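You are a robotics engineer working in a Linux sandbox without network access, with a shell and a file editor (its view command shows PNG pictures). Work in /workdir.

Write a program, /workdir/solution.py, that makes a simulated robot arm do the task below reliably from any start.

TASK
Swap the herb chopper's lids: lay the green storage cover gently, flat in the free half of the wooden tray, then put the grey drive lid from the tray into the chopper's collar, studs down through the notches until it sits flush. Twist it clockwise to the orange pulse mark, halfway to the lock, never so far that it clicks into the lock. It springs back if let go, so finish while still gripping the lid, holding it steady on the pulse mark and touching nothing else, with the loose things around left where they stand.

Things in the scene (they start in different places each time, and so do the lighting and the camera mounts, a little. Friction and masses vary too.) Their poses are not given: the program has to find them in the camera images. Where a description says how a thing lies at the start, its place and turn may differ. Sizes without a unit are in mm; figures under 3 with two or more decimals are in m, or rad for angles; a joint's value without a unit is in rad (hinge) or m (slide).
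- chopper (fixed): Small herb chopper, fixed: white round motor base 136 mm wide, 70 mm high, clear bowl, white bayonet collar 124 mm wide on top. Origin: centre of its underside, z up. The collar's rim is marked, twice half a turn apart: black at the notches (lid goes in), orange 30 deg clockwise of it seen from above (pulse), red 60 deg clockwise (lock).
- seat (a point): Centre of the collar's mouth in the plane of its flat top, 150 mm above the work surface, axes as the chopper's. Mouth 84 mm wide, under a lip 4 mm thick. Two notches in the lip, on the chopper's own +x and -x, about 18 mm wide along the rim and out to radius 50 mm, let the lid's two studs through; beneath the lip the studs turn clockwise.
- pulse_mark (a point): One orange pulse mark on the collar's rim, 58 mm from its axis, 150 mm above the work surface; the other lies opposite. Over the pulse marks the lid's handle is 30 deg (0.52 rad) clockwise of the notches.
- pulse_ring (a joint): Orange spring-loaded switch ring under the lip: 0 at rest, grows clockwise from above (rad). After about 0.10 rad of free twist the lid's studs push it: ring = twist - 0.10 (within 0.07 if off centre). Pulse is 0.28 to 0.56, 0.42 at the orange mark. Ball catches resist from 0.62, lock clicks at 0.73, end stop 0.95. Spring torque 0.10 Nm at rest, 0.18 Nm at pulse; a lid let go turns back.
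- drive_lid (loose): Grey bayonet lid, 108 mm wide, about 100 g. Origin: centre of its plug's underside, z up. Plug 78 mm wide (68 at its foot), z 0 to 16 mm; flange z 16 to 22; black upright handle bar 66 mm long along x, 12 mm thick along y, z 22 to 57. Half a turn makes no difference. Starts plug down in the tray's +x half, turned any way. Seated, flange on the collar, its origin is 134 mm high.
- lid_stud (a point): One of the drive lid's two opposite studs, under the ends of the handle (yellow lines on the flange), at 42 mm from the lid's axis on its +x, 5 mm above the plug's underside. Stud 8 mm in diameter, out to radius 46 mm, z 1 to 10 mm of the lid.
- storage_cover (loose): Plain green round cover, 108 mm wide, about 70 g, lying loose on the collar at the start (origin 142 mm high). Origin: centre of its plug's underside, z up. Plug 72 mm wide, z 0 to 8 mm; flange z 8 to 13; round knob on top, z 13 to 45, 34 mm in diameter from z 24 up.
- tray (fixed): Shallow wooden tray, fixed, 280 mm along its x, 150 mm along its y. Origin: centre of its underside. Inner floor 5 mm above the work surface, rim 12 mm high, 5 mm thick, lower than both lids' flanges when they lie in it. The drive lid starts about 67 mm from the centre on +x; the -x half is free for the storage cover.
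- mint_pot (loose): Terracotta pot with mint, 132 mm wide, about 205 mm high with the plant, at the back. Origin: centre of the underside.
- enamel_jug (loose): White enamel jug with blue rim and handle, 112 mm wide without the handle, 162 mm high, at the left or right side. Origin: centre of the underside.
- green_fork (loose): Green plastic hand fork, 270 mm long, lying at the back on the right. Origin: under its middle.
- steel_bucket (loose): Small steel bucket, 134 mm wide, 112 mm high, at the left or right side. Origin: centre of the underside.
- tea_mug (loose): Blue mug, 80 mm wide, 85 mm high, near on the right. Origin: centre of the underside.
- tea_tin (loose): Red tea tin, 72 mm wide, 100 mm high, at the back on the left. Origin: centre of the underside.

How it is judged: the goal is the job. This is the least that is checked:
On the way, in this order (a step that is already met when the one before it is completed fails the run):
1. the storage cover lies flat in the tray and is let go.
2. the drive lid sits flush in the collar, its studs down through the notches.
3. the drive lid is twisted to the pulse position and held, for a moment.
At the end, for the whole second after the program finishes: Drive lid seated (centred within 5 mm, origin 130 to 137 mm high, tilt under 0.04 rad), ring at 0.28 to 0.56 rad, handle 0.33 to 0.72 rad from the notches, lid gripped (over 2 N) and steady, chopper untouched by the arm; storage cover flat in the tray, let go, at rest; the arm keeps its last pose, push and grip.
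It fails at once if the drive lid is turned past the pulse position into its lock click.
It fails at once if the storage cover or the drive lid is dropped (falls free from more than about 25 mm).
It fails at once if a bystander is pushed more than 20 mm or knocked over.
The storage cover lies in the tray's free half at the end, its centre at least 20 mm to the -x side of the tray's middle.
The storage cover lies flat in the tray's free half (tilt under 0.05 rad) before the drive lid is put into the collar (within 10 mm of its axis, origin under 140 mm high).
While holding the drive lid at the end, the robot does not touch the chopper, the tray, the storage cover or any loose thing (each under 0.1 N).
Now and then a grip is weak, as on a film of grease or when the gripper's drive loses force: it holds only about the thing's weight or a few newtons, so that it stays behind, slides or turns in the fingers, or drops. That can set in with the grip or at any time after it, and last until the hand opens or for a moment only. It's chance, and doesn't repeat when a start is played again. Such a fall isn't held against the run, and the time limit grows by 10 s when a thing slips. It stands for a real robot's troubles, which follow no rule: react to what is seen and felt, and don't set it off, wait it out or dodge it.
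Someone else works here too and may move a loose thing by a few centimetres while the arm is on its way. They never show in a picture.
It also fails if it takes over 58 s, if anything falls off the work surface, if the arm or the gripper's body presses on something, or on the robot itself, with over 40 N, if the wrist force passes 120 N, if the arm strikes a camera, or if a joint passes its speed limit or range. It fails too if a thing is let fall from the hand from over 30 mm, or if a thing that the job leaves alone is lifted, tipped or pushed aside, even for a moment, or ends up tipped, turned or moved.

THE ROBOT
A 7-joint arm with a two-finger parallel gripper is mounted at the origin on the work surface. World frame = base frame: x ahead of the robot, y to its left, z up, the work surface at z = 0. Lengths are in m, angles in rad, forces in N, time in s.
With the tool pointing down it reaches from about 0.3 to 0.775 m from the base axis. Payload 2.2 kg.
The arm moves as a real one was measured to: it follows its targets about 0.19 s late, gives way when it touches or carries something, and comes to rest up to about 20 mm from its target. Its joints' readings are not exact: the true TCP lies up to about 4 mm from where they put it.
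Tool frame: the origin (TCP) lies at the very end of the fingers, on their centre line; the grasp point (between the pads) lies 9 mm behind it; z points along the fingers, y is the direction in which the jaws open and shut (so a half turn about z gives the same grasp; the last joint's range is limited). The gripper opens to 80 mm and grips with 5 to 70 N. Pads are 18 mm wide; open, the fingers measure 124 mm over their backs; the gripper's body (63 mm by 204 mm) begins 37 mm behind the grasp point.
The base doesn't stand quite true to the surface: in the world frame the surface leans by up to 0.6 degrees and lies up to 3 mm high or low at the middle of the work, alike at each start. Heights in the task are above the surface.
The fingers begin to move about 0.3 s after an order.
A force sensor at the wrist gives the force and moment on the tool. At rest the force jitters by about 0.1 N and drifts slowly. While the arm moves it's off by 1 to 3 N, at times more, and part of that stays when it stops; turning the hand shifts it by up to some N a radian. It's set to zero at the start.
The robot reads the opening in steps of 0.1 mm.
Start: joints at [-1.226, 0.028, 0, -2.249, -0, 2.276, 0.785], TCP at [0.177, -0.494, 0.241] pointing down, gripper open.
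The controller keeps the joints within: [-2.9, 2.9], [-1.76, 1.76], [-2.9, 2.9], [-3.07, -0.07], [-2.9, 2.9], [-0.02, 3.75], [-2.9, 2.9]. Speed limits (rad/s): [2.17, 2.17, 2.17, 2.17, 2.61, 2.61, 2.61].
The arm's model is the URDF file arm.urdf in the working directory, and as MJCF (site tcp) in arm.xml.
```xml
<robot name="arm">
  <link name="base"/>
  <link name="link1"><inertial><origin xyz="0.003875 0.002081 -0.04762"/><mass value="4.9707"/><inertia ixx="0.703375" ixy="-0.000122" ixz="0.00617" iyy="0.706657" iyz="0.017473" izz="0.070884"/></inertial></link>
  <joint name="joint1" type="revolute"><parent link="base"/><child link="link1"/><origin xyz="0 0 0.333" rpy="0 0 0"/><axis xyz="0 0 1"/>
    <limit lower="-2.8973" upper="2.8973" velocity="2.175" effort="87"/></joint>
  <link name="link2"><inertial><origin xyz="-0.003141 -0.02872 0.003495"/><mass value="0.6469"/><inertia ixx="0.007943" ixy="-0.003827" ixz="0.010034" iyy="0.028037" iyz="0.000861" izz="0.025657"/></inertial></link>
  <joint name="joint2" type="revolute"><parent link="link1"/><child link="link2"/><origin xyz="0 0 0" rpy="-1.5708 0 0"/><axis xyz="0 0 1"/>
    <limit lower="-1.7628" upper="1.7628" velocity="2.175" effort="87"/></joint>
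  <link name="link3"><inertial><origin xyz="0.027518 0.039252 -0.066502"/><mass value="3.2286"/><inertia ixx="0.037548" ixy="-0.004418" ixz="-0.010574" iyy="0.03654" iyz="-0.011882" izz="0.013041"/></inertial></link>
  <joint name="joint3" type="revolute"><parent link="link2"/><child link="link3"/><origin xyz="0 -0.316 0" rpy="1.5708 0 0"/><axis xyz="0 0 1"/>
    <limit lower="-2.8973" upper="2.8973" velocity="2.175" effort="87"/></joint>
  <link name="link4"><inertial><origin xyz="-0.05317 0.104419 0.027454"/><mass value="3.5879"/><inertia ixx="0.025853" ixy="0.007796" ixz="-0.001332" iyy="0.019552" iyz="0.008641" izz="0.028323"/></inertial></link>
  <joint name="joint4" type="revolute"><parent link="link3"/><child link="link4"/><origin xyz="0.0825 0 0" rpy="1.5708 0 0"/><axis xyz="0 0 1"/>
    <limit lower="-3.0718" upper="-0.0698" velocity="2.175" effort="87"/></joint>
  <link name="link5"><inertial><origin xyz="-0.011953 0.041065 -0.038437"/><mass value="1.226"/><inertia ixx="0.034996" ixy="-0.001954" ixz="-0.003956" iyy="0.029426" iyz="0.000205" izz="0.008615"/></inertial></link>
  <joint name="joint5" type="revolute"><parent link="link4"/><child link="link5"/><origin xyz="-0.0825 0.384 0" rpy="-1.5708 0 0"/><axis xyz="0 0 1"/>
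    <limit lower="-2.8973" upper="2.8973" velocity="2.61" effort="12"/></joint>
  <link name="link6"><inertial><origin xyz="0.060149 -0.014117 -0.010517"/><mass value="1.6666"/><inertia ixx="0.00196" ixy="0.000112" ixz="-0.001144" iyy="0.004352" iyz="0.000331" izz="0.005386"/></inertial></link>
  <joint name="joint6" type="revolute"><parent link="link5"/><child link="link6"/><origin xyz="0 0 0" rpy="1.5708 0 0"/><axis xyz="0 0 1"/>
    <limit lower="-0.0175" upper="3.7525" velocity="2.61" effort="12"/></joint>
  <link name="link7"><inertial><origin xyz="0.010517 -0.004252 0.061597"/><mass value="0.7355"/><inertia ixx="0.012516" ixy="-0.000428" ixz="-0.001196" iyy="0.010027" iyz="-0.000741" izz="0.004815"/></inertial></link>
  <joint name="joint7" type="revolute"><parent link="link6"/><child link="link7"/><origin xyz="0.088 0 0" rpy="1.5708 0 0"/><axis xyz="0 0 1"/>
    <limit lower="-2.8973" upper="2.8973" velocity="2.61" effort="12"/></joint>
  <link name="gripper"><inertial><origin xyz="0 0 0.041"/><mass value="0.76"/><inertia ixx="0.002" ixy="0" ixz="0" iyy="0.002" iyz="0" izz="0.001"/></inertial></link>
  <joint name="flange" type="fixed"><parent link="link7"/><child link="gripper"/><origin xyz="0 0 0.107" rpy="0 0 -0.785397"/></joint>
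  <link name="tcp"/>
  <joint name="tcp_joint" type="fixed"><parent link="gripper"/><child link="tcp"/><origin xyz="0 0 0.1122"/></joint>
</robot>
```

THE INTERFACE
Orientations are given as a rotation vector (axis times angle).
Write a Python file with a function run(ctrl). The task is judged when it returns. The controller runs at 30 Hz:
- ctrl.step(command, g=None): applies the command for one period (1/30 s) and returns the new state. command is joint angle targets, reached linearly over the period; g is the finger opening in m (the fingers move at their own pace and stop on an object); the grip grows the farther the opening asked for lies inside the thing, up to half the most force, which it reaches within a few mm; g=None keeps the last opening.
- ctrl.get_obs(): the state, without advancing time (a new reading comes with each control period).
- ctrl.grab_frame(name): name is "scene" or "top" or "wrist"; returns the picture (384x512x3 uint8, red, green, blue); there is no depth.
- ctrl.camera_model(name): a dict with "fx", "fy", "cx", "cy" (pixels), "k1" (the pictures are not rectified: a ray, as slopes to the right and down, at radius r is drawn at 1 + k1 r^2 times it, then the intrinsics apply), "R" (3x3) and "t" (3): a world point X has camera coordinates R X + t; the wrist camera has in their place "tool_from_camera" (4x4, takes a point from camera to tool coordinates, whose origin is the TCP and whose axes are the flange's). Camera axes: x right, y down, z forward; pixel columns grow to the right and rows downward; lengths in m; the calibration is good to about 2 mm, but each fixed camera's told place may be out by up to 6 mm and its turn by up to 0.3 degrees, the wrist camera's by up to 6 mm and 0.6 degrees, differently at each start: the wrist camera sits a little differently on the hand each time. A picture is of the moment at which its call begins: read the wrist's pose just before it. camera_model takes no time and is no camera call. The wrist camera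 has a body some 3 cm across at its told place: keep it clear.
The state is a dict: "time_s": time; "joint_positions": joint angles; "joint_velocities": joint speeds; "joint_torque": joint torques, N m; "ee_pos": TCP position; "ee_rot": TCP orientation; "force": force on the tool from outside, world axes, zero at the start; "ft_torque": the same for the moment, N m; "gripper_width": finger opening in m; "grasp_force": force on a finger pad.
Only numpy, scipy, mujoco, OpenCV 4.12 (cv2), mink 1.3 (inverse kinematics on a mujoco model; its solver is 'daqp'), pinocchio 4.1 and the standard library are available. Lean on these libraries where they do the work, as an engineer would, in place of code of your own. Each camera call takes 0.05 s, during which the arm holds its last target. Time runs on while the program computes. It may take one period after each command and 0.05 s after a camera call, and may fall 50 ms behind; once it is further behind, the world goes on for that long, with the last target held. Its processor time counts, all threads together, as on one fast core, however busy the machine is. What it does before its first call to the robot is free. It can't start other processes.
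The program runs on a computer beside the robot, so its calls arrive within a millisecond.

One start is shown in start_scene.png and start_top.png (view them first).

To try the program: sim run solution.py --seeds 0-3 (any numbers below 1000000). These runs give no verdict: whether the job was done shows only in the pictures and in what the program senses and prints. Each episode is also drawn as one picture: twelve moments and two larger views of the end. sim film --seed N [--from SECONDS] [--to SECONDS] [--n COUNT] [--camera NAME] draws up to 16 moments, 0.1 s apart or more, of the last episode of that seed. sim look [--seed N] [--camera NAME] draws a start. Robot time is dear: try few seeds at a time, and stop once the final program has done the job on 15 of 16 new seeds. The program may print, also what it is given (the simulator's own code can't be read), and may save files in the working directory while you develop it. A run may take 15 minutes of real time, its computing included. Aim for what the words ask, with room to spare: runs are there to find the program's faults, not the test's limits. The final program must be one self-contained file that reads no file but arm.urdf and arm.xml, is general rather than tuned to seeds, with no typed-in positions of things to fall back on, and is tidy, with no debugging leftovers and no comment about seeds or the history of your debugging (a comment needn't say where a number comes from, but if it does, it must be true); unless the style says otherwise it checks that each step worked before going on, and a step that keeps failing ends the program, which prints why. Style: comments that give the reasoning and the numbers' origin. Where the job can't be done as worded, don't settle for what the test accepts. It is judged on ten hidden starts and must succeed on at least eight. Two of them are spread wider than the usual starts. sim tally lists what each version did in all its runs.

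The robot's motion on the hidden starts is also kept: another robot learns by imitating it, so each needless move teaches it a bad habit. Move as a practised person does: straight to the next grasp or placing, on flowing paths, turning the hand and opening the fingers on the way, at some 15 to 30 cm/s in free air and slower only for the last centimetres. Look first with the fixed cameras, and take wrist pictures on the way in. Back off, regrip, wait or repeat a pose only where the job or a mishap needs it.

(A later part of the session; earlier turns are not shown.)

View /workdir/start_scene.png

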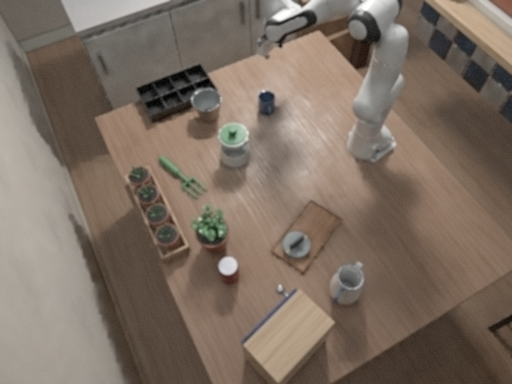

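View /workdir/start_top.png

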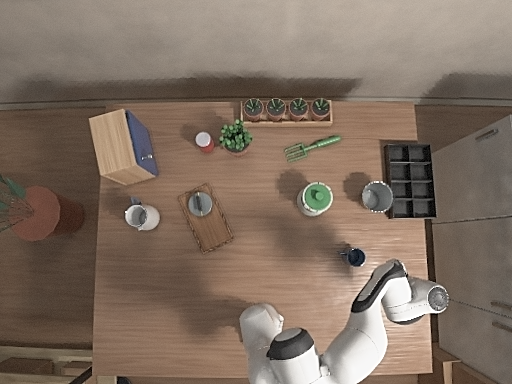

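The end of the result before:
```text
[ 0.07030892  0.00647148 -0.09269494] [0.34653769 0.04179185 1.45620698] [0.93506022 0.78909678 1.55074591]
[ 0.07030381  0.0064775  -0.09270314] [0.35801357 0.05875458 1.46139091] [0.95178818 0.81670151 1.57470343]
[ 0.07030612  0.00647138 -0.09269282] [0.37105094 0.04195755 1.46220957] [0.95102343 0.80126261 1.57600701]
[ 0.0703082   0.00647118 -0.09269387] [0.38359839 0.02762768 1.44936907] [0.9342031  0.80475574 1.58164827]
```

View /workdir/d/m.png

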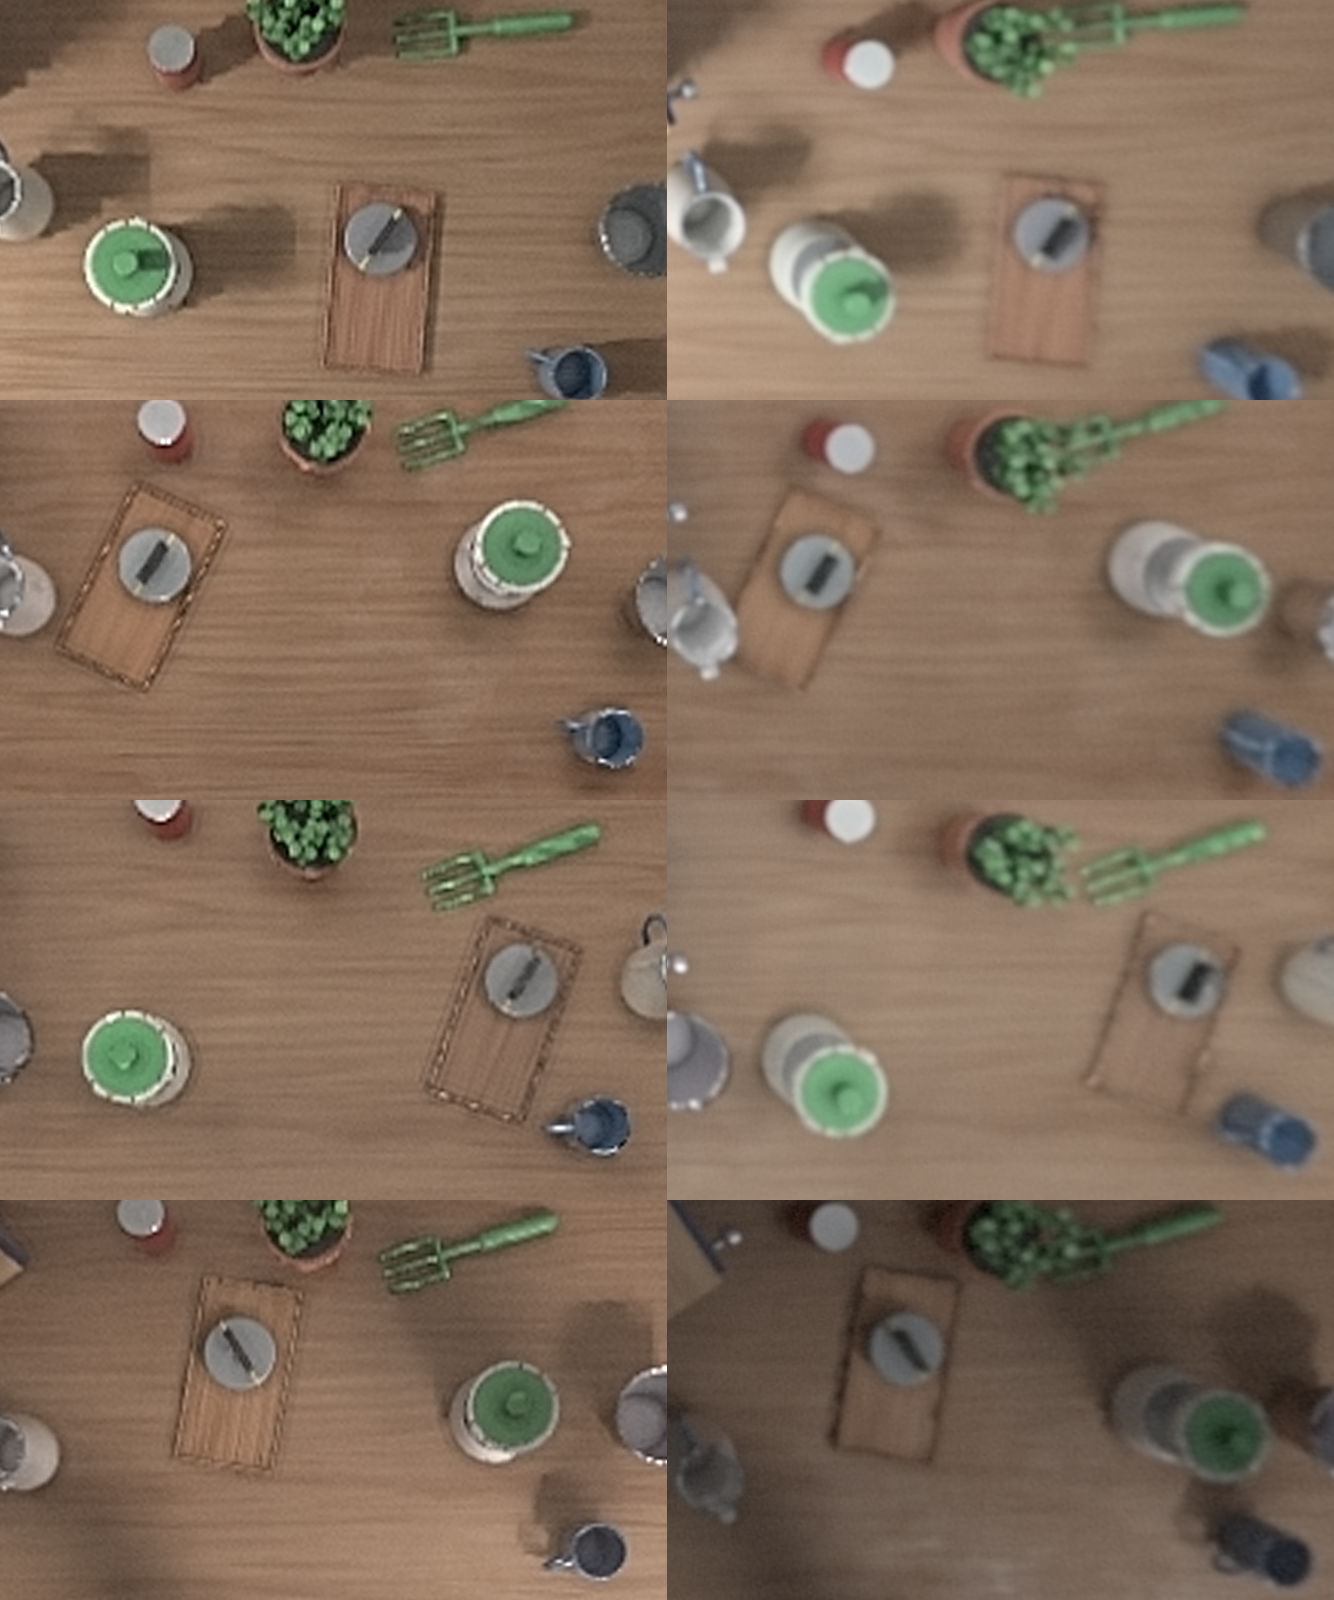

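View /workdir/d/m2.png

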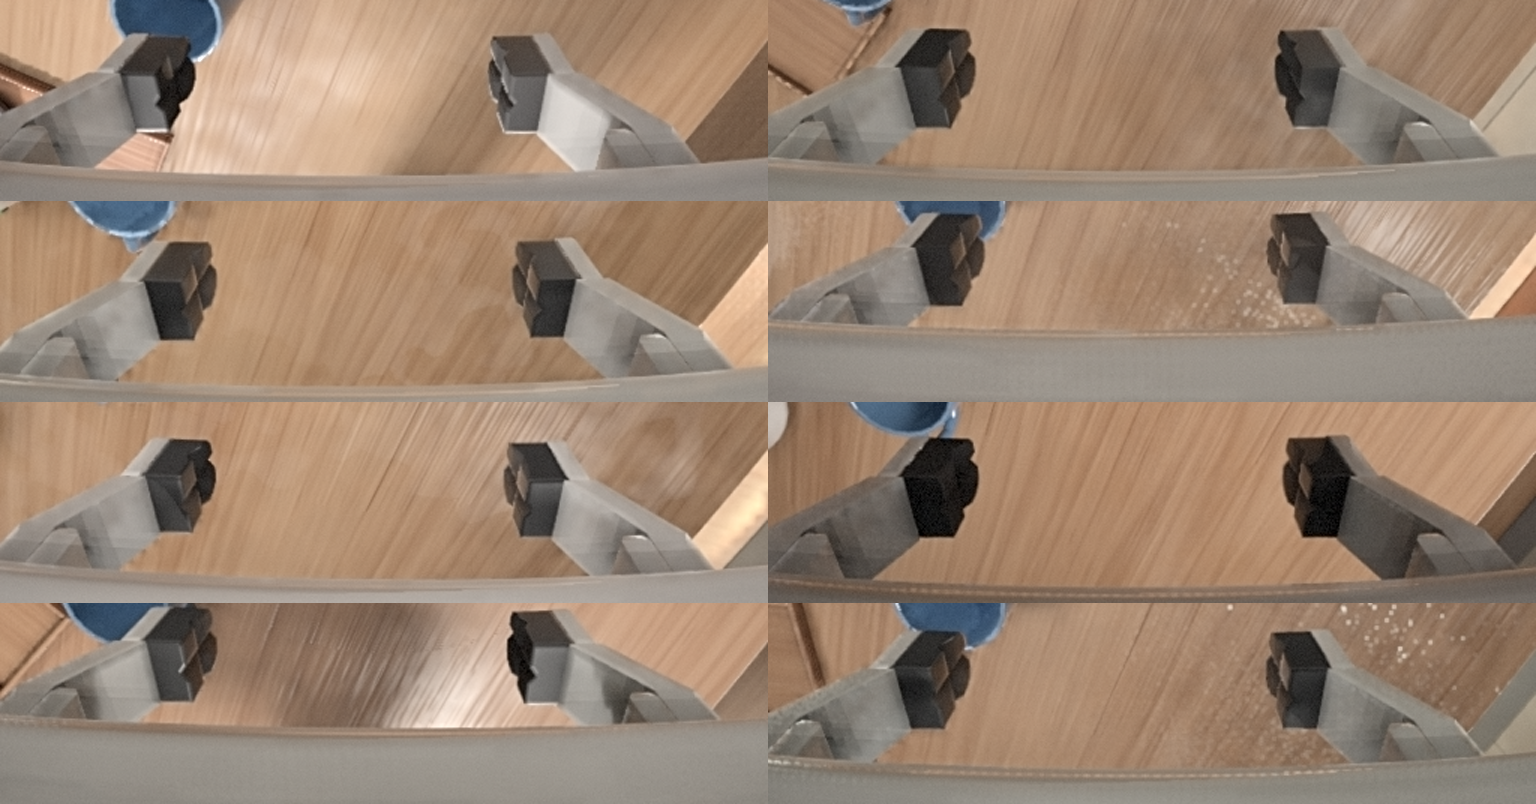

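```bash
cd /workdir; cat > probe1.py <<'E'
import numpy as np, cv2, pickle, time, mujoco, mink
from scipy.spatial.transform import Rotation as Rot
def project(m,R,t,X):
    c=X@R.T+t; s=c[...,:2]/c[...,2:]
    s=s*(1+m['k1']*(s*s).sum(-1,keepdims=True))
    return s*[m['fx'],m['fy']]+[m['cx'],m['cy']]
def ortho(img,m,z,res=0.003):
    x=np.arange(.25,.8,res); y=np.arange(-.5,.5,res)
    X=np.stack(np.broadcast_arrays(x[:,None],y[None],z),-1)
    return cv2.remap(img,project(m,m['R'],m['t'],X).astype('f4'),None,cv2.INTER_LINEAR).astype('f4'),X
def disc(mask,X):
    g=np.arange(-24,25)*.003; r=np.hypot(g[:,None],g)
    a=(r<.05)*1.;b=((r>.058)&(r<.068))*1.
    s=cv2.filter2D(mask.astype('f4'),-1,(a/a.sum()-b/b.sum()).astype('f4'))
    i=np.unravel_index(s.argmax(),s.shape); print(s.max(),X[i]); return X[i]
def run(ctrl):
    M=mujoco.MjModel.from_xml_path('arm.xml'); cf=mink.Configuration(M)
    ft=mink.FrameTask('tcp','site',1,1); pt=mink.PostureTask(M,cost=[0,0,.05,0,0,0,0]); pt.set_target(np.zeros(7))
    o=ctrl.get_obs(); cf.update(o['joint_positions'])
    def RR(y): return Rot.from_euler('z',y).as_matrix()@np.diag([1.,-1,-1])
    def ik(p):
        ft.set_target(mink.SE3.from_rotation_and_translation(mink.SO3.from_matrix(RR(p[3])),p[:3]))
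        for _ in range(2): cf.integrate_inplace(mink.solve_ik(cf,[ft,pt],1,'daqp',1e-6),1)
        return cf.q.copy()
    m=ctrl.camera_model('top'); im=ctrl.grab_frame('top')
    I,X=ortho(im,m,.155); c=disc((I[...,1]-I[...,0])/I.sum(-1)>.05,X)
    I,X=ortho(im,m,.027); l=disc(abs(I[...,0]-I[...,2])/I.sum(-1)<.06,X)
    R=Rot.from_rotvec(o['ee_rot']).as_matrix()
    cur=np.r_[o['ee_pos'],np.arctan2(R[1,0],R[0,0])]
    log=[];fr=[]
    def go(p,T,hold=.8,g=None):
        nonlocal cur
        p=np.array(p); n=int(T*30)
        for k in range(n+int(hold*30)):
            s=min(1,(k+1)/n); s=s**3*(10-15*s+6*s*s); r=cur+(p-cur)*s; q=ik(r)
            log.append((r,q,ctrl.step(q,g)))
        cur=p; o=ctrl.get_obs(); fr.append((o,ctrl.grab_frame('wrist')))
        print(np.round((o['ee_pos']-p[:3])*1e3,1),np.round((o['joint_positions']-q)*1e3,1),o['force'].round(2))
    go([c[0],c[1],.33,0],2)
    go([c[0],c[1],.25,0],.8)
    go([c[0],c[1],.215,0],.6)
    go([c[0],c[1],.215,-.52],1)
    go([c[0],c[1],.28,0],.8,g=.034)
    go([l[0]-.1,l[1],.28,0],2,g=.012)
    go([l[0],l[1],.17,0],1,g=.05)
    go([l[0],l[1],.10,0],1)
    go([l[0]+.01,l[1],.10,0],1)
    go([l[0]+.01,l[1]+.01,.10,0],1)
    pickle.dump((log,fr,ctrl.camera_model('wrist'),c,l),open('d/p1_%d.pkl'%(time.time()*1000),'wb'))
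E
sim run probe1.py --seeds 4; python -c "
import cv2,numpy as np,pickle,glob
log,fr,m,c,l=pickle.load(open(sorted(glob.glob('d/p1*'))[-1],'rb'))
I=[f[1] for f in fr]
cv2.imwrite('d/m.png',np.vstack([np.hstack(I[k:k+3]) for k in range(0,9,3)])[...,::-1])"; python -c "import matplotlib"
```

View /workdir/d/m.png

```text
seed 4: ran (21.05 s)
  peaks (forces smoothed over 0.04 s; joint_speed as a share of its limit): {'wrist_N': 1.48, 'joint_speed': 0.47}
  printed:
    0.99657923 [ 0.553 -0.125  0.155]
    0.99657923 [0.553 0.139 0.027]
    [ 0.6  1.5 -6.7] [ -7.6  -3.5  10.5 -25.9  -0.   38.7  22.3] [0.07 0.42 0.1 ]
    [ 2.4  1.2 -6.3] [-7.6 21.7 10.5 15.3 -0.  -9.3 22.2] [0.38 0.13 0.04]
    [ 1.4  1.5 -4.7] [ -7.6  16.4  10.5  13.    0.  -10.7  22.2] [0.37 0.16 0.07]
    [ 1.  -0.7 -4.6] [ -7.6  16.3   6.6  13.   -0.  -10.7 -23.1] [0.55 0.24 0.07]
    [ 4.5 -0.9 -7.7] [-6.6 14.5  6.7 -5.5  0.  33.7 20.5] [ 0.44 -0.2   0.12]
    [ 5.9  0.4 -6.3] [ -9.3  37.4   6.6  28.8   0.  -14.  -24. ] [ 0.58 -0.12 -0.11]
    [-3.4  2.8 -6.3] [11.   7.6 -4.6 -6.1  0.   6.1 24. ] [0.42 0.08 0.02]
    [-2.4  2.9 -5.4] [11.  12.  -4.6  5.3  0.  -6.5 24. ] [ 0.26 -0.06  0.21]
    [-5.1  3.  -3.2] [ 12.2  -2.   -4.6 -13.6   0.    9.   25.4] [0.17 0.16 0.15]
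    [-3.3 -2.9 -3.3] [  1.5  -1.9  -4.6 -14.8   0.   13.    8.7] [ 0.21 -0.37 -0.02]
seed 4 drawn, picture: /workdir/pics/film_9_4.png
1 run
Traceback (most recent call last):
  File "<string>", line 1, in <module>
    import matplotlib
ModuleNotFoundError: No module named 'matplotlib'
```

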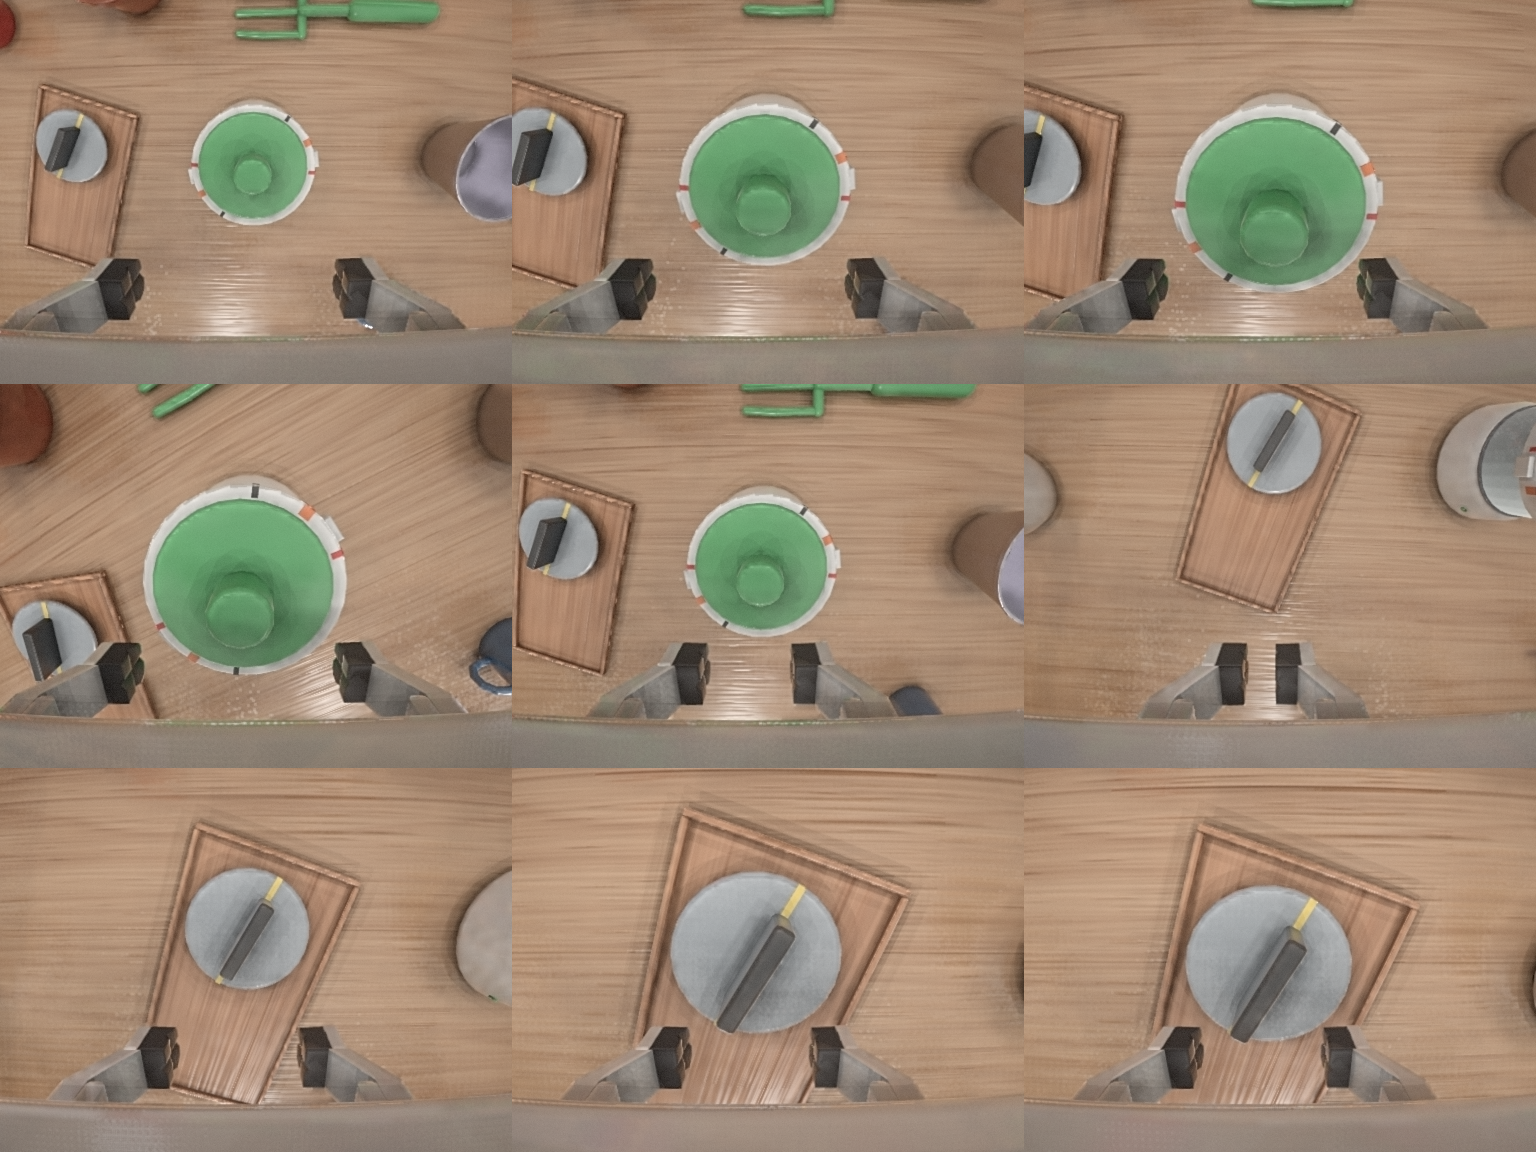

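```bash
cd /workdir; cat > id0.py <<'E'
import numpy as np,pickle,glob,mujoco
np.set_printoptions(precision=3,suppress=True,linewidth=200)
log,fr,m,c,l=pickle.load(open(sorted(glob.glob('d/p1*'))[-1],'rb'))
M=mujoco.MjModel.from_xml_path('arm.xml');d=mujoco.MjData(M)
for k in list(range(0,140,3))+list(range(225,290,2)):
    r,q,o=log[k]
    d.qpos[:]=o['joint_positions'];d.qvel[:]=0;mujoco.mj_forward(M,d)
    print('%.2f'%o['time_s'],((q-o['joint_positions'])*1e3).round(),o['joint_velocities'].round(2),(o['joint_torque']-d.qfrc_bias).round(2),o['force'].round(1),o['gripper_width'],np.abs(d.site_xpos[0]-o['ee_pos']).max().round(5))
E
python id0.py
```

```text
0.08 [ 0. -3. -0. -5.  0.  8. -0.] [-0. -0.  0. -0. -0.  0. -0.] [ 0.26 -0.78  0.24  0.54  0.02  0.11 -0.04] [-0.  0.  0.] 0.080456 0.0
0.18 [ 3. -5. -0. -7. -0.  8. -1.] [-0.    0.01 -0.    0.    0.   -0.    0.  ] [ 0.28 -0.23  0.3  -0.09 -0.    0.26 -0.02] [ 0.  -0.1  0.5] 0.080456 0.0
0.28 [ 12. -14.  -0. -14.  -0.   7.  -4.] [0.   0.02 0.   0.   0.   0.   0.  ] [ 0.92 -0.78  0.78  0.03 -0.05  0.28 -0.14] [ 0.  -0.3  0.4] 0.080456 0.0
0.38 [ 31. -31.  -0. -28.  -0.   5. -11.] [ 0.05 -0.    0.   -0.01  0.   -0.   -0.  ] [ 2.   -1.24  1.65 -0.26 -0.1   0.22 -0.27] [-1.2 -0.  -0.2] 0.080456 0.0
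0.48 [ 56. -56.  -0. -48.  -0.   2. -21.] [ 0.15 -0.    0.   -0.02 -0.   -0.    0.  ] [ 2.69 -2.55  2.33 -0.49 -0.16  0.09 -0.51] [-0.9  0.3  0.1] 0.080456 0.0
0.58 [ 83. -86.  -0. -68.  -0.  -5. -31.] [ 0.29 -0.05  0.   -0.07  0.   -0.   -0.04] [ 2.96 -4.02  2.67 -0.43 -0.17 -0.06 -0.53] [-1.5 -0.6 -0.3] 0.080456 0.0
0.68 [ 111. -111.   -0.  -82.   -0.  -16.  -38.] [ 0.45 -0.16  0.01 -0.15 -0.   -0.   -0.08] [ 2.9  -4.59  2.76 -0.21 -0.09 -0.31 -0.52] [-1.  -1.   0.7] 0.080456 0.0
0.78 [ 138. -124.   -1.  -83.   -0.  -31.  -42.] [ 0.6  -0.26  0.01 -0.21 -0.   -0.   -0.09] [ 2.54 -4.34  2.53 -0.2  -0.05 -0.77 -0.48] [-0.3 -0.6 -0.3] 0.080456 0.0
0.88 [ 162. -121.   -2.  -69.   -0.  -48.  -45.] [ 0.76 -0.33  0.02 -0.21 -0.   -0.08 -0.09] [ 2.01 -3.79  2.12 -0.17 -0.04 -1.02 -0.46] [-0.3 -0.  -0.7] 0.080456 0.0
0.98 [ 179. -103.   -4.  -44.   -0.  -58.  -48.] [ 0.89 -0.33  0.03 -0.14 -0.   -0.16 -0.08] [ 1.46 -3.07  1.58 -0.19  0.01 -0.99 -0.46] [-0.5 -1.8 -0.4] 0.080456 0.0
1.08 [188. -73.  -7. -11.  -0. -64. -53.] [ 0.98 -0.27  0.03 -0.04 -0.   -0.2  -0.07] [ 0.76 -2.37  1.   -0.28  0.05 -1.03 -0.45] [0.7 0.8 2.4] 0.080456 0.0
1.18 [185. -35.  -9.  29.   0. -70. -60.] [ 1.02 -0.19  0.02  0.    0.   -0.15 -0.08] [ 0.09 -1.84  0.44  0.86  0.04 -1.06 -0.44] [-0.3  0.7  0.5] 0.080456 0.0
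1.28 [173.   5. -11.  75.  -0. -79. -68.] [ 1.   -0.06  0.02  0.14 -0.   -0.17 -0.11] [-0.43 -1.61 -0.06  1.85  0.02 -1.   -0.44] [-0.2  0.9 -0. ] 0.080456 0.0
1.38 [153.  41. -12. 112.  -0. -85. -75.] [ 0.92  0.02  0.01  0.28 -0.   -0.21 -0.15] [-0.81 -0.61 -0.38  2.06  0.05 -0.94 -0.46] [ 1.9  1.4 -2.5] 0.080456 0.0
1.48 [128.  71. -12. 138.   0. -86. -79.] [ 0.81  0.12  0.    0.41  0.   -0.23 -0.19] [-1.    0.61 -0.65  1.63 -0.03 -0.99 -0.49] [ 1.5  0.3 -3.9] 0.080456 0.0
1.58 [102.  87. -12. 146.  -0. -83. -78.] [ 0.67  0.24  0.    0.5  -0.   -0.22 -0.21] [-1.09  0.95 -0.89  1.17 -0.09 -1.05 -0.52] [ 0.8 -0.3 -0.2] 0.080456 0.0
1.68 [ 77.  87. -12. 139.  -0. -78. -73.] [ 0.52  0.32  0.    0.52 -0.   -0.2  -0.21] [-1.13  0.55 -1.07  0.95 -0.1  -1.04 -0.48] [0.4 0.6 0.2] 0.080456 0.0
1.78 [ 53.  74. -12. 119.  -0. -71. -64.] [ 0.38  0.33  0.    0.48  0.   -0.17 -0.19] [-1.15 -0.12 -1.29  0.98 -0.14 -1.05 -0.48] [1.8 0.2 0.1] 0.080456 0.0
1.88 [ 33.  54. -12.  92.  -0. -62. -53.] [ 0.25  0.29  0.    0.39 -0.   -0.13 -0.15] [-1.05 -0.82 -1.38  1.14 -0.19 -1.04 -0.49] [1.8 0.9 0.5] 0.080456 0.0
1.98 [ 18.  32. -12.  64.  -0. -54. -42.] [ 0.13  0.21  0.    0.28 -0.   -0.09 -0.11] [-0.8  -1.2  -1.38  1.29 -0.17 -1.   -0.53] [1.6 0.9 0.7] 0.080456 0.0
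2.08 [  9.  16. -12.  43.  -0. -47. -34.] [ 0.05  0.12 -0.    0.16 -0.   -0.05 -0.07] [-0.43 -1.31 -1.15  1.45 -0.21 -1.   -0.54] [1.1 0.5 0.5] 0.080456 0.0
2.18 [  8.   7. -12.  32.  -0. -43. -28.] [-0.    0.05 -0.    0.07 -0.   -0.03 -0.05] [ 0.14 -1.2  -0.75  1.61 -0.2  -0.99 -0.51] [0.6 0.2 0.3] 0.080456 0.0
2.28 [  8.   4. -11.  28.   0. -41. -25.] [ 0.    0.01 -0.01  0.02 -0.   -0.02 -0.02] [ 0.3  -0.91 -0.48  1.73 -0.15 -0.95 -0.51] [ 0.1  0.3 -0. ] 0.080456 0.0
2.38 [  8.   4. -11.  27.  -0. -40. -23.] [ 0.    0.   -0.    0.01 -0.   -0.01 -0.01] [ 0.36 -0.76 -0.45  1.73 -0.19 -0.97 -0.53] [0.2 0.1 0. ] 0.080456 0.0
2.48 [  8.   4. -11.  26.  -0. -39. -23.] [-0.  0.  0.  0. -0. -0. -0.] [ 0.34 -0.73 -0.45  1.7  -0.18 -0.93 -0.57] [0.  0.1 0.1] 0.080456 0.0
2.58 [  8.   4. -10.  26.   0. -39. -22.] [ 0. -0.  0.  0.  0. -0. -0.] [ 0.31 -0.71 -0.52  1.77 -0.18 -0.96 -0.56] [0.2 0.4 0.1] 0.080456 0.0
2.68 [  8.   4. -10.  26.   0. -39. -22.] [-0. -0.  0. -0. -0. -0. -0.] [ 0.33 -0.75 -0.48  1.79 -0.19 -0.95 -0.53] [0.1 0.3 0.2] 0.080456 0.0
2.78 [  8.   4. -11.  26.   0. -39. -22.] [-0. -0.  0. -0. -0. -0. -0.] [ 0.31 -0.72 -0.47  1.8  -0.18 -0.95 -0.53] [0.1 0.3 0.1] 0.080456 0.0
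2.93 [  8.   4. -11.  26.  -0. -39. -22.] [-0. -0.  0.  0.  0. -0. -0.] [ 0.29 -0.76 -0.49  1.75 -0.2  -0.94 -0.54] [0.  0.3 0.2] 0.080456 0.0
3.03 [  8.   6. -11.  21.  -0. -32. -22.] [-0. -0. -0.  0.  0.  0. -0.] [ 0.35 -0.67 -0.46  1.71 -0.2  -0.92 -0.5 ] [0.  0.3 0.1] 0.080456 0.0
3.13 [  8.  13. -11.   6.  -0.  -9. -22.] [ 0.    0.01  0.    0.   -0.   -0.   -0.  ] [ 0.33  0.07 -0.49  0.88 -0.2  -0.79 -0.52] [-0.1  0.6  0.6] 0.080456 0.0
3.23 [  8.  23. -11. -18.  -0.  29. -22.] [ 0.    0.07 -0.   -0.    0.    0.   -0.  ] [ 0.37  1.07 -0.49 -0.59 -0.17 -0.19 -0.53] [0.7 0.2 0.4] 0.080456 0.0
3.33 [  8.  31. -11. -42.   0.  71. -22.] [-0.    0.14 -0.   -0.06 -0.    0.12  0.  ] [ 0.31  1.49 -0.49 -1.5  -0.19  0.5  -0.54] [ 1.1 -0.3  1.6] 0.080456 0.0
3.43 [  8.  33. -11. -51.  -0.  87. -22.] [-0.    0.2  -0.   -0.18 -0.    0.34  0.  ] [ 0.33  1.03 -0.53 -1.18 -0.21  0.49 -0.53] [ 1.9 -0.5  1. ] 0.080456 0.0
3.53 [  8.  26. -11. -44.  -0.  76. -22.] [-0.    0.24 -0.   -0.21 -0.    0.4   0.  ] [ 0.32 -0.61 -0.5  -0.04 -0.2   0.5  -0.55] [0.7 0.7 0.3] 0.080456 0.0
3.63 [  8.   8. -11. -30.  -0.  50. -22.] [ 0.    0.22  0.   -0.16  0.    0.33  0.  ] [ 0.32 -2.4  -0.5   1.01 -0.21  0.57 -0.54] [ 0.5  1.  -1.2] 0.080456 0.0
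3.73 [  8. -10. -10. -19.  -0.  25. -22.] [ 0.    0.15  0.   -0.07  0.    0.18 -0.  ] [ 0.35 -3.4  -0.51  1.44 -0.24  0.65 -0.52] [ 1.1  0.  -0.3] 0.080456 0.0
3.83 [  8. -20. -10. -15.  -0.  13. -22.] [-0.    0.05  0.   -0.01 -0.    0.05  0.  ] [ 0.34 -2.9  -0.46  1.02 -0.2   0.55 -0.55] [ 0.4  0.  -0.6] 0.080456 0.0
3.93 [  8. -22. -11. -15.  -0.  11. -22.] [ 0.    0.    0.    0.   -0.    0.03  0.  ] [ 0.32 -2.   -0.47  0.51 -0.24  0.42 -0.51] [0.5 0.1 0.4] 0.080456 0.0
4.03 [  8. -22. -10. -15.   0.  10. -22.] [-0. -0.  0. -0. -0.  0. -0.] [ 0.34 -2.04 -0.47  0.54 -0.21  0.47 -0.53] [ 0.4  0.1 -0.1] 0.080456 0.0
4.13 [  8. -22. -10. -15.   0.   9. -22.] [ 0. -0. -0. -0. -0.  0.  0.] [ 0.36 -2.08 -0.48  0.54 -0.19  0.5  -0.55] [ 0.4 -0.   0.2] 0.080456 0.0
4.23 [  8. -22. -11. -15.  -0.   9. -22.] [-0.  0.  0. -0.  0.  0.  0.] [ 0.34 -2.04 -0.5   0.52 -0.22  0.48 -0.51] [0.4 0.1 0.2] 0.080456 0.0
4.33 [  8. -22. -11. -15.   0.   9. -22.] [-0. -0.  0. -0. -0. -0. -0.] [ 0.35 -2.03 -0.53  0.53 -0.19  0.51 -0.52] [0.4 0.3 0. ] 0.080456 0.0
4.43 [  8. -22. -11. -15.  -0.   9. -22.] [ 0.  0. -0.  0.  0. -0. -0.] [ 0.35 -2.02 -0.45  0.54 -0.23  0.48 -0.53] [0.4 0.  0.2] 0.080456 0.0
4.58 [  8. -22. -11. -15.  -0.   9. -22.] [ 0. -0. -0.  0. -0.  0. -0.] [ 0.35 -2.07 -0.51  0.55 -0.23  0.46 -0.53] [0.3 0.1 0.1] 0.080456 0.0
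4.68 [  8. -18. -11. -18.  -0.  16. -22.] [ 0.  0. -0.  0. -0.  0.  0.] [ 0.37 -1.97 -0.51  0.45 -0.24  0.47 -0.52] [ 0.5 -0.  -0. ] 0.080456 0.0
4.78 [  8.  -8. -10. -26.  -0.  33. -22.] [ 0.   -0.   -0.   -0.   -0.    0.02  0.  ] [ 0.37 -0.89 -0.49 -0.35 -0.22  0.48 -0.54] [ 0.3 -0.1  0.5] 0.080456 0.0
7.73 [  8. -16.  -7. -13.  -0.  11.  23.] [ 0. -0.  0.  0.  0.  0.  0.] [ 0.24 -1.42 -0.43  0.37  0.22  0.51  0.53] [0.5 0.2 0. ] 0.080456 0.0
7.80 [  8. -16.  -7. -13.   0.  11.  23.] [-0. -0.  0. -0. -0. -0. -0.] [ 0.19 -1.42 -0.38  0.34  0.24  0.5   0.56] [0.6 0.2 0.1] 0.080456 0.0
7.92 [  8. -17.  -7. -13.  -0.  10.  20.] [-0. -0. -0. -0. -0.  0.  0.] [ 0.18 -1.43 -0.43  0.33  0.23  0.46  0.54] [ 0.5  0.2 -0. ] 0.080456 0.0
7.98 [  8. -20.  -7. -11.   0.   5.   5.] [ 0.  0.  0. -0. -0.  0.  0.] [ 0.24 -1.54 -0.38  0.44  0.2   0.44  0.48] [0.6 0.3 0. ] 0.080456 0.0
8.05 [  8. -26.  -7.  -7.  -0.  -5. -31.] [ 0.  0.  0.  0. -0. -0. -0.] [ 0.47 -2.02 -0.17  0.72  0.06  0.45  0.14] [ 0.7  0.2 -0.1] 0.080456 0.0
8.12 [  8. -37.  -7.  -1.  -0. -21. -86.] [ 0.    0.    0.   -0.    0.   -0.   -0.02] [ 0.86 -3.11  0.24  1.53 -0.26  0.35 -0.62] [ 0.5  0.1 -0.1] 0.080456 0.0
8.18 [   7.  -48.   -7.    7.   -0.  -42. -146.] [ 0.01 -0.02 -0.    0.01 -0.   -0.   -0.34] [ 0.77 -4.21  0.15  2.34 -0.25  0.02 -0.7 ] [ 0.4 -0.5 -0.8] 0.079326 0.0
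8.25 [   7.  -59.   -7.   15.    0.  -65. -192.] [ 0.01 -0.06 -0.    0.03 -0.   -0.   -0.65] [ 0.65 -4.88  0.05  2.68 -0.23 -0.58 -0.64] [ 0.4  0.4 -0.2] 0.074354 0.0
8.32 [   7.  -66.   -7.   23.   -0.  -87. -221.] [ 0.   -0.11  0.    0.07 -0.   -0.1  -0.89] [ 0.62 -5.02  0.05  2.71 -0.18 -0.95 -0.62] [ 0.9  0.9 -1.1] 0.068026 0.0
8.38 [   7.  -68.   -7.   27.    0.  -96. -227.] [ 0.   -0.16  0.    0.12 -0.   -0.24 -1.04] [ 0.56 -4.72 -0.01  2.54 -0.11 -0.96 -0.54] [-1.2  0.  -1.2] 0.061472 0.0
8.45 [   7.  -63.   -7.   26.    0.  -94. -212.] [ 0.   -0.2  -0.    0.14 -0.   -0.31 -1.07] [ 0.57 -3.86 -0.07  1.98 -0.09 -0.95 -0.5 ] [-1.   0.1 -0. ] 0.054805 0.0
8.52 [   7.  -54.   -7.   22.   -0.  -84. -178.] [-0.   -0.22 -0.    0.14  0.   -0.32 -0.99] [ 0.48 -2.75 -0.12  1.33 -0.05 -1.03 -0.43] [-1.6 -0.3 -0.6] 0.048138 0.0
8.58 [   7.  -43.   -7.   16.   -0.  -68. -133.] [ 0.   -0.2   0.    0.12 -0.   -0.28 -0.81] [ 0.51 -1.64 -0.09  0.69 -0.08 -1.05 -0.41] [-0.5 -1.  -0.3] 0.041471 0.0
8.65 [  7. -31.  -7.  10.  -0. -53. -89.] [ 0.   -0.16 -0.    0.08  0.   -0.2  -0.58] [ 0.52 -0.85 -0.09  0.33 -0.14 -1.04 -0.4 ] [ 0.7 -0.3  0.4] 0.036046999999999996 0.0
8.72 [  7. -22.  -7.   6.  -0. -43. -59.] [-0.   -0.11  0.    0.03 -0.   -0.11 -0.35] [ 0.57 -0.61 -0.05  0.28 -0.15 -1.08 -0.43] [0.1 0.6 0.8] 0.034464999999999996 0.0
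8.78 [  7. -16.  -7.   5.  -0. -37. -41.] [-0.   -0.05 -0.   -0.   -0.   -0.05 -0.19] [ 0.62 -0.92  0.01  0.66 -0.16 -1.04 -0.44] [0.7 0.4 1.1] 0.034126 0.0
8.85 [  7. -14.  -7.   5.   0. -36. -32.] [ 0.   -0.   -0.    0.    0.   -0.01 -0.1 ] [ 0.68 -1.62  0.04  0.92 -0.17 -1.   -0.52] [0.1 0.  0.3] 0.034013 0.0
8.92 [  7. -14.  -7.   5.   0. -35. -26.] [-0.   -0.    0.    0.    0.   -0.01 -0.06] [ 0.66 -1.72  0.04  1.04 -0.18 -0.9  -0.5 ] [0.4 0.1 0.1] 0.034013 0.0
8.98 [  7. -14.  -7.   5.  -0. -34. -24.] [ 0.   -0.   -0.    0.   -0.   -0.01 -0.03] [ 0.65 -1.75  0.07  1.03 -0.17 -0.91 -0.5 ] [ 0.4 -0.2 -0.1] 0.034013 0.0
9.05 [  7. -14.  -7.   5.  -0. -34. -22.] [ 0.    0.   -0.   -0.   -0.   -0.   -0.02] [ 0.68 -1.69  0.07  1.01 -0.19 -0.94 -0.53] [ 0.1 -0.1  0.1] 0.034013 0.0
9.12 [  7. -14.  -7.   5.  -0. -34. -21.] [-0.   -0.   -0.   -0.    0.   -0.   -0.01] [ 0.7  -1.72  0.07  0.99 -0.22 -0.96 -0.54] [ 0.5 -0.4  0.2] 0.034013 0.0
9.18 [  7. -14.  -7.   5.  -0. -34. -21.] [ 0. -0.  0. -0.  0. -0. -0.] [ 0.63 -1.71  0.11  0.99 -0.2  -0.95 -0.53] [ 0.3 -0.   0. ] 0.034013 0.0
9.25 [  7. -14.  -7.   5.  -0. -34. -21.] [ 0. -0. -0.  0. -0. -0. -0.] [ 0.7  -1.7   0.08  1.   -0.18 -0.94 -0.54] [ 0.5 -0.1  0.1] 0.034013 0.0
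9.32 [  7. -14.  -7.   5.  -0. -34. -21.] [-0.  0. -0. -0. -0. -0. -0.] [ 0.69 -1.72  0.07  1.01 -0.22 -0.91 -0.54] [ 0.4 -0.1 -0. ] 0.034013 0.0
9.38 [  7. -14.  -7.   5.  -0. -34. -21.] [ 0. -0. -0.  0.  0. -0. -0.] [ 0.68 -1.71  0.07  1.   -0.19 -0.96 -0.51] [ 0.4 -0.1  0.1] 0.034013 0.0
9.45 [  7. -14.  -7.   5.  -0. -34. -21.] [ 0. -0.  0. -0.  0.  0.  0.] [ 0.68 -1.71  0.06  0.97 -0.19 -0.95 -0.57] [ 0.4 -0.2  0.1] 0.034013 0.0
9.57 [  7. -15.  -7.   5.  -0. -34. -20.] [-0.  0.  0. -0.  0.  0.  0.] [ 0.69 -1.69  0.1   1.02 -0.24 -0.91 -0.53] [ 0.3 -0.3  0.1] 0.034013 0.0
9.63 [  8. -16.  -7.   4.   0. -33. -19.] [ 0. -0.  0.  0.  0. -0.  0.] [ 0.71 -1.7   0.09  0.99 -0.18 -0.93 -0.55] [ 0.4 -0.   0.1] 0.034013 0.0
9.70 [ 10. -18.  -7.   1.  -0. -33. -17.] [ 0.  0. -0. -0.  0. -0.  0.] [ 0.81 -1.73  0.16  0.97 -0.22 -0.96 -0.52] [ 0.4 -0.2  0.2] 0.034013 0.0
9.77 [ 14. -23.  -7.  -6.  -0. -31. -12.] [ 0.01 -0.   -0.    0.   -0.   -0.   -0.  ] [ 1.01 -1.84  0.31  0.78 -0.17 -0.96 -0.51] [ 0.3 -0.3  0.2] 0.034013 0.0
9.83 [ 20. -30.  -7. -15.  -0. -29.  -6.] [ 0.03 -0.   -0.   -0.   -0.   -0.01 -0.  ] [ 1.24 -2.01  0.49  0.52 -0.18 -0.97 -0.38] [ 0.6 -0.6 -0.1] 0.032882999999999996 0.0
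9.90 [ 27. -40.  -7. -27.  -0. -25.   4.] [ 0.05  0.    0.   -0.   -0.   -0.01 -0.  ] [ 1.42 -2.34  0.68  0.09 -0.05 -0.96 -0.29] [-0.5 -0.7  0.2] 0.027798 0.0
9.97 [ 35. -52.  -7. -43.  -0. -21.  16.] [ 0.08 -0.    0.   -0.01  0.   -0.01  0.  ] [ 1.58 -2.79  0.77 -0.38  0.05 -0.97  0.  ] [ 0.2 -1.4  0.3] 0.021582999999999998 0.0
```

```bash
cd /workdir; cat > id1.py <<'E'
import numpy as np,pickle,glob,mujoco
from scipy.optimize import least_squares
np.set_printoptions(precision=3,suppress=True,linewidth=200)
log,fr,m,c,l=pickle.load(open(sorted(glob.glob('d/p1*'))[-1],'rb'))
M=mujoco.MjModel.from_xml_path('arm.xml');d=mujoco.MjData(M)
T=np.array([o['time_s'] for _,_,o in log]);QD=np.array([q for _,q,_ in log])
Q,V,TA=[np.array([o[k] for _,_,o in log]) for k in('joint_positions','joint_velocities','joint_torque')]
A=np.gradient(V,T,axis=0)
J=[];G=[];I=[]
for q,v,a in zip(Q,V,A):
    d.qpos[:]=q;d.qvel[:]=v;mujoco.mj_forward(M,d);j=np.zeros((6,7));mujoco.mj_jacSite(M,d,j[:3],j[3:],0);J.append(j);G.append(d.qfrc_bias.copy())
    r=np.zeros(7);mujoco.mj_mulM(M,d,r,a);I.append(r)
J=np.array(J);Y=TA-G;I=np.array(I)
def f(p):
    qd=np.stack([np.interp(T-p[25],T,QD[:,i]) for i in range(7)],1);e=qd-Q
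    w=np.einsum('nij,nj->ni',J,e)*np.repeat(p[14:16],3)-np.einsum('nij,nj->ni',J,V)*np.repeat(p[16:18],3)
    return (p[:7]*e-p[7:14]*V+np.einsum('nij,ni->nj',J,w)+p[18:25]-Y).ravel()
s=least_squares(f,np.r_[40,30,50,25,35,25,10,4,6,5,5,3,2,1,400,15,37,2,np.zeros(7),.01]);p=s.x
print(p[:7],p[7:14],p[14:18],p[18:25],p[25],s.fun.reshape(-1,7).std(0))
F=Y-I-p[18:25]
for i in range(7):
    print(i,[ (np.median(F[k,i]).round(2),F[k,i].std().round(2)) if k.sum()>2 else None for k in [(V[:,i]>a)&(V[:,i]<b) for a,b in[(-2,-.2),(-.2,-.05),(-.05,-.008),(.008,.05),(.05,.2),(.2,2)]]])
E
python id1.py | sed 's/np.float64//g'
```

```text
[  56.099   41.734   40.104   21.397 -250.57    26.45    12.923] [  7.846   7.748  -4.263   5.198 -19.282   3.558   1.622] [312.273  10.606  31.982   1.574] [ 0.001  0.142  0.005  0.168 -0.015  0.035 -0.022] 0.05775432201805431 [0.091 0.115 0.147 0.232 0.093 0.177 0.053]
0 [None, ((-1.28), (0.03)), ((-1.28), (0.03)), ((0.63), (0.08)), ((0.67), (0.1)), ((0.52), (0.14))]
1 [((-2.93), (0.12)), ((-2.99), (0.19)), ((-2.76), (0.27)), ((-0.76), (0.07)), ((-0.76), (0.13)), ((-0.7), (0.12))]
2 [None, None, ((-0.62), (0.09)), ((0.65), (0.04)), None, None]
3 [((-0.3), (0.09)), ((-0.27), (0.11)), ((-0.31), (0.1)), ((1.3), (0.11)), ((1.4), (0.14)), ((1.48), (0.12))]
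4 [None, None, None, None, None, None]
5 [((-1.01), (0.03)), ((-1.0), (0.03)), ((-0.99), (0.03)), ((0.47), (0.03)), ((0.47), (0.04)), ((0.49), (0.03))]
6 [((-0.49), (0.03)), ((-0.47), (0.04)), ((-0.51), (0.02)), ((0.55), (0.02)), ((0.56), (0.03)), ((0.55), (0.03))]
```

```bash
cd /workdir; cat >> id1.py <<'E'
print('---')
Kq=np.array([40,30,50,25,35,25,10.]);Dq=np.array([4,6,5,5,3,2,1.])
st=(np.abs(V).max(1)<.006)&(np.abs(np.gradient(QD,axis=0)).max(1)<1e-5)
for kx in ((400,15),(750,15),(300,10)):
    r=f(np.r_[Kq,Dq,kx,37,2,np.zeros(7),.03]).reshape(-1,7); print(kx,r[st].mean(0),r[st].std(0),r.std(0))
s=least_squares(lambda x:f(np.r_[x[:4],35,x[4:6],Dq,x[6:8],37,2,np.zeros(7),.03]).reshape(-1,7)[st].ravel(),[40,30,50,25,25,10,400,15]);print(s.x,s.fun.std())
s=least_squares(lambda x:f(np.r_[Kq,Dq*x[0],400,15,x[1:3],np.zeros(7),x[3]]),[1,37,2,.03]);print(s.x,s.fun.reshape(-1,7).std(0))
s=least_squares(lambda x:np.r_[f(np.r_[Kq,x[:7],400,15,x[7:9],np.zeros(7),x[9]]),.3*(x[:7]-Dq)],np.r_[Dq,37,2,.03]);print(s.x,s.fun.reshape(-1,7).std(0))
E
python id1.py | sed -n '/---/,$p'
```

```text
---
(400, 15) [-0.012 -0.307 -0.033  0.112 -0.036  0.076  0.022] [0.114 0.143 0.096 0.158 0.063 0.142 0.017] [1.617 0.591 0.981 0.674 0.25  0.411 0.3  ]
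(750, 15) [-0.234 -1.404 -0.269  0.939 -0.065  0.238  0.022] [0.448 0.249 0.499 0.417 0.117 0.366 0.017] [4.512 2.361 3.859 2.157 0.905 1.077 0.3  ]
(300, 10) [ 0.006  0.043 -0.01  -0.161  0.006 -0.007  0.068] [0.159 0.173 0.133 0.107 0.052 0.092 0.082] [0.649 0.247 0.151 0.37  0.145 0.278 0.128]
[ 54.168  34.814  39.604  27.883  25.484  12.351 316.467  12.819] 0.09774361609879442
[ 1.097 37.584  2.049  0.072] [0.187 0.282 0.145 0.314 0.109 0.275 0.022]
[ 5.502  5.336  4.318  6.632  2.948  3.419  1.197 39.382  2.089  0.065] [0.119 0.214 0.105 0.294 0.115 0.256 0.03 ]
```

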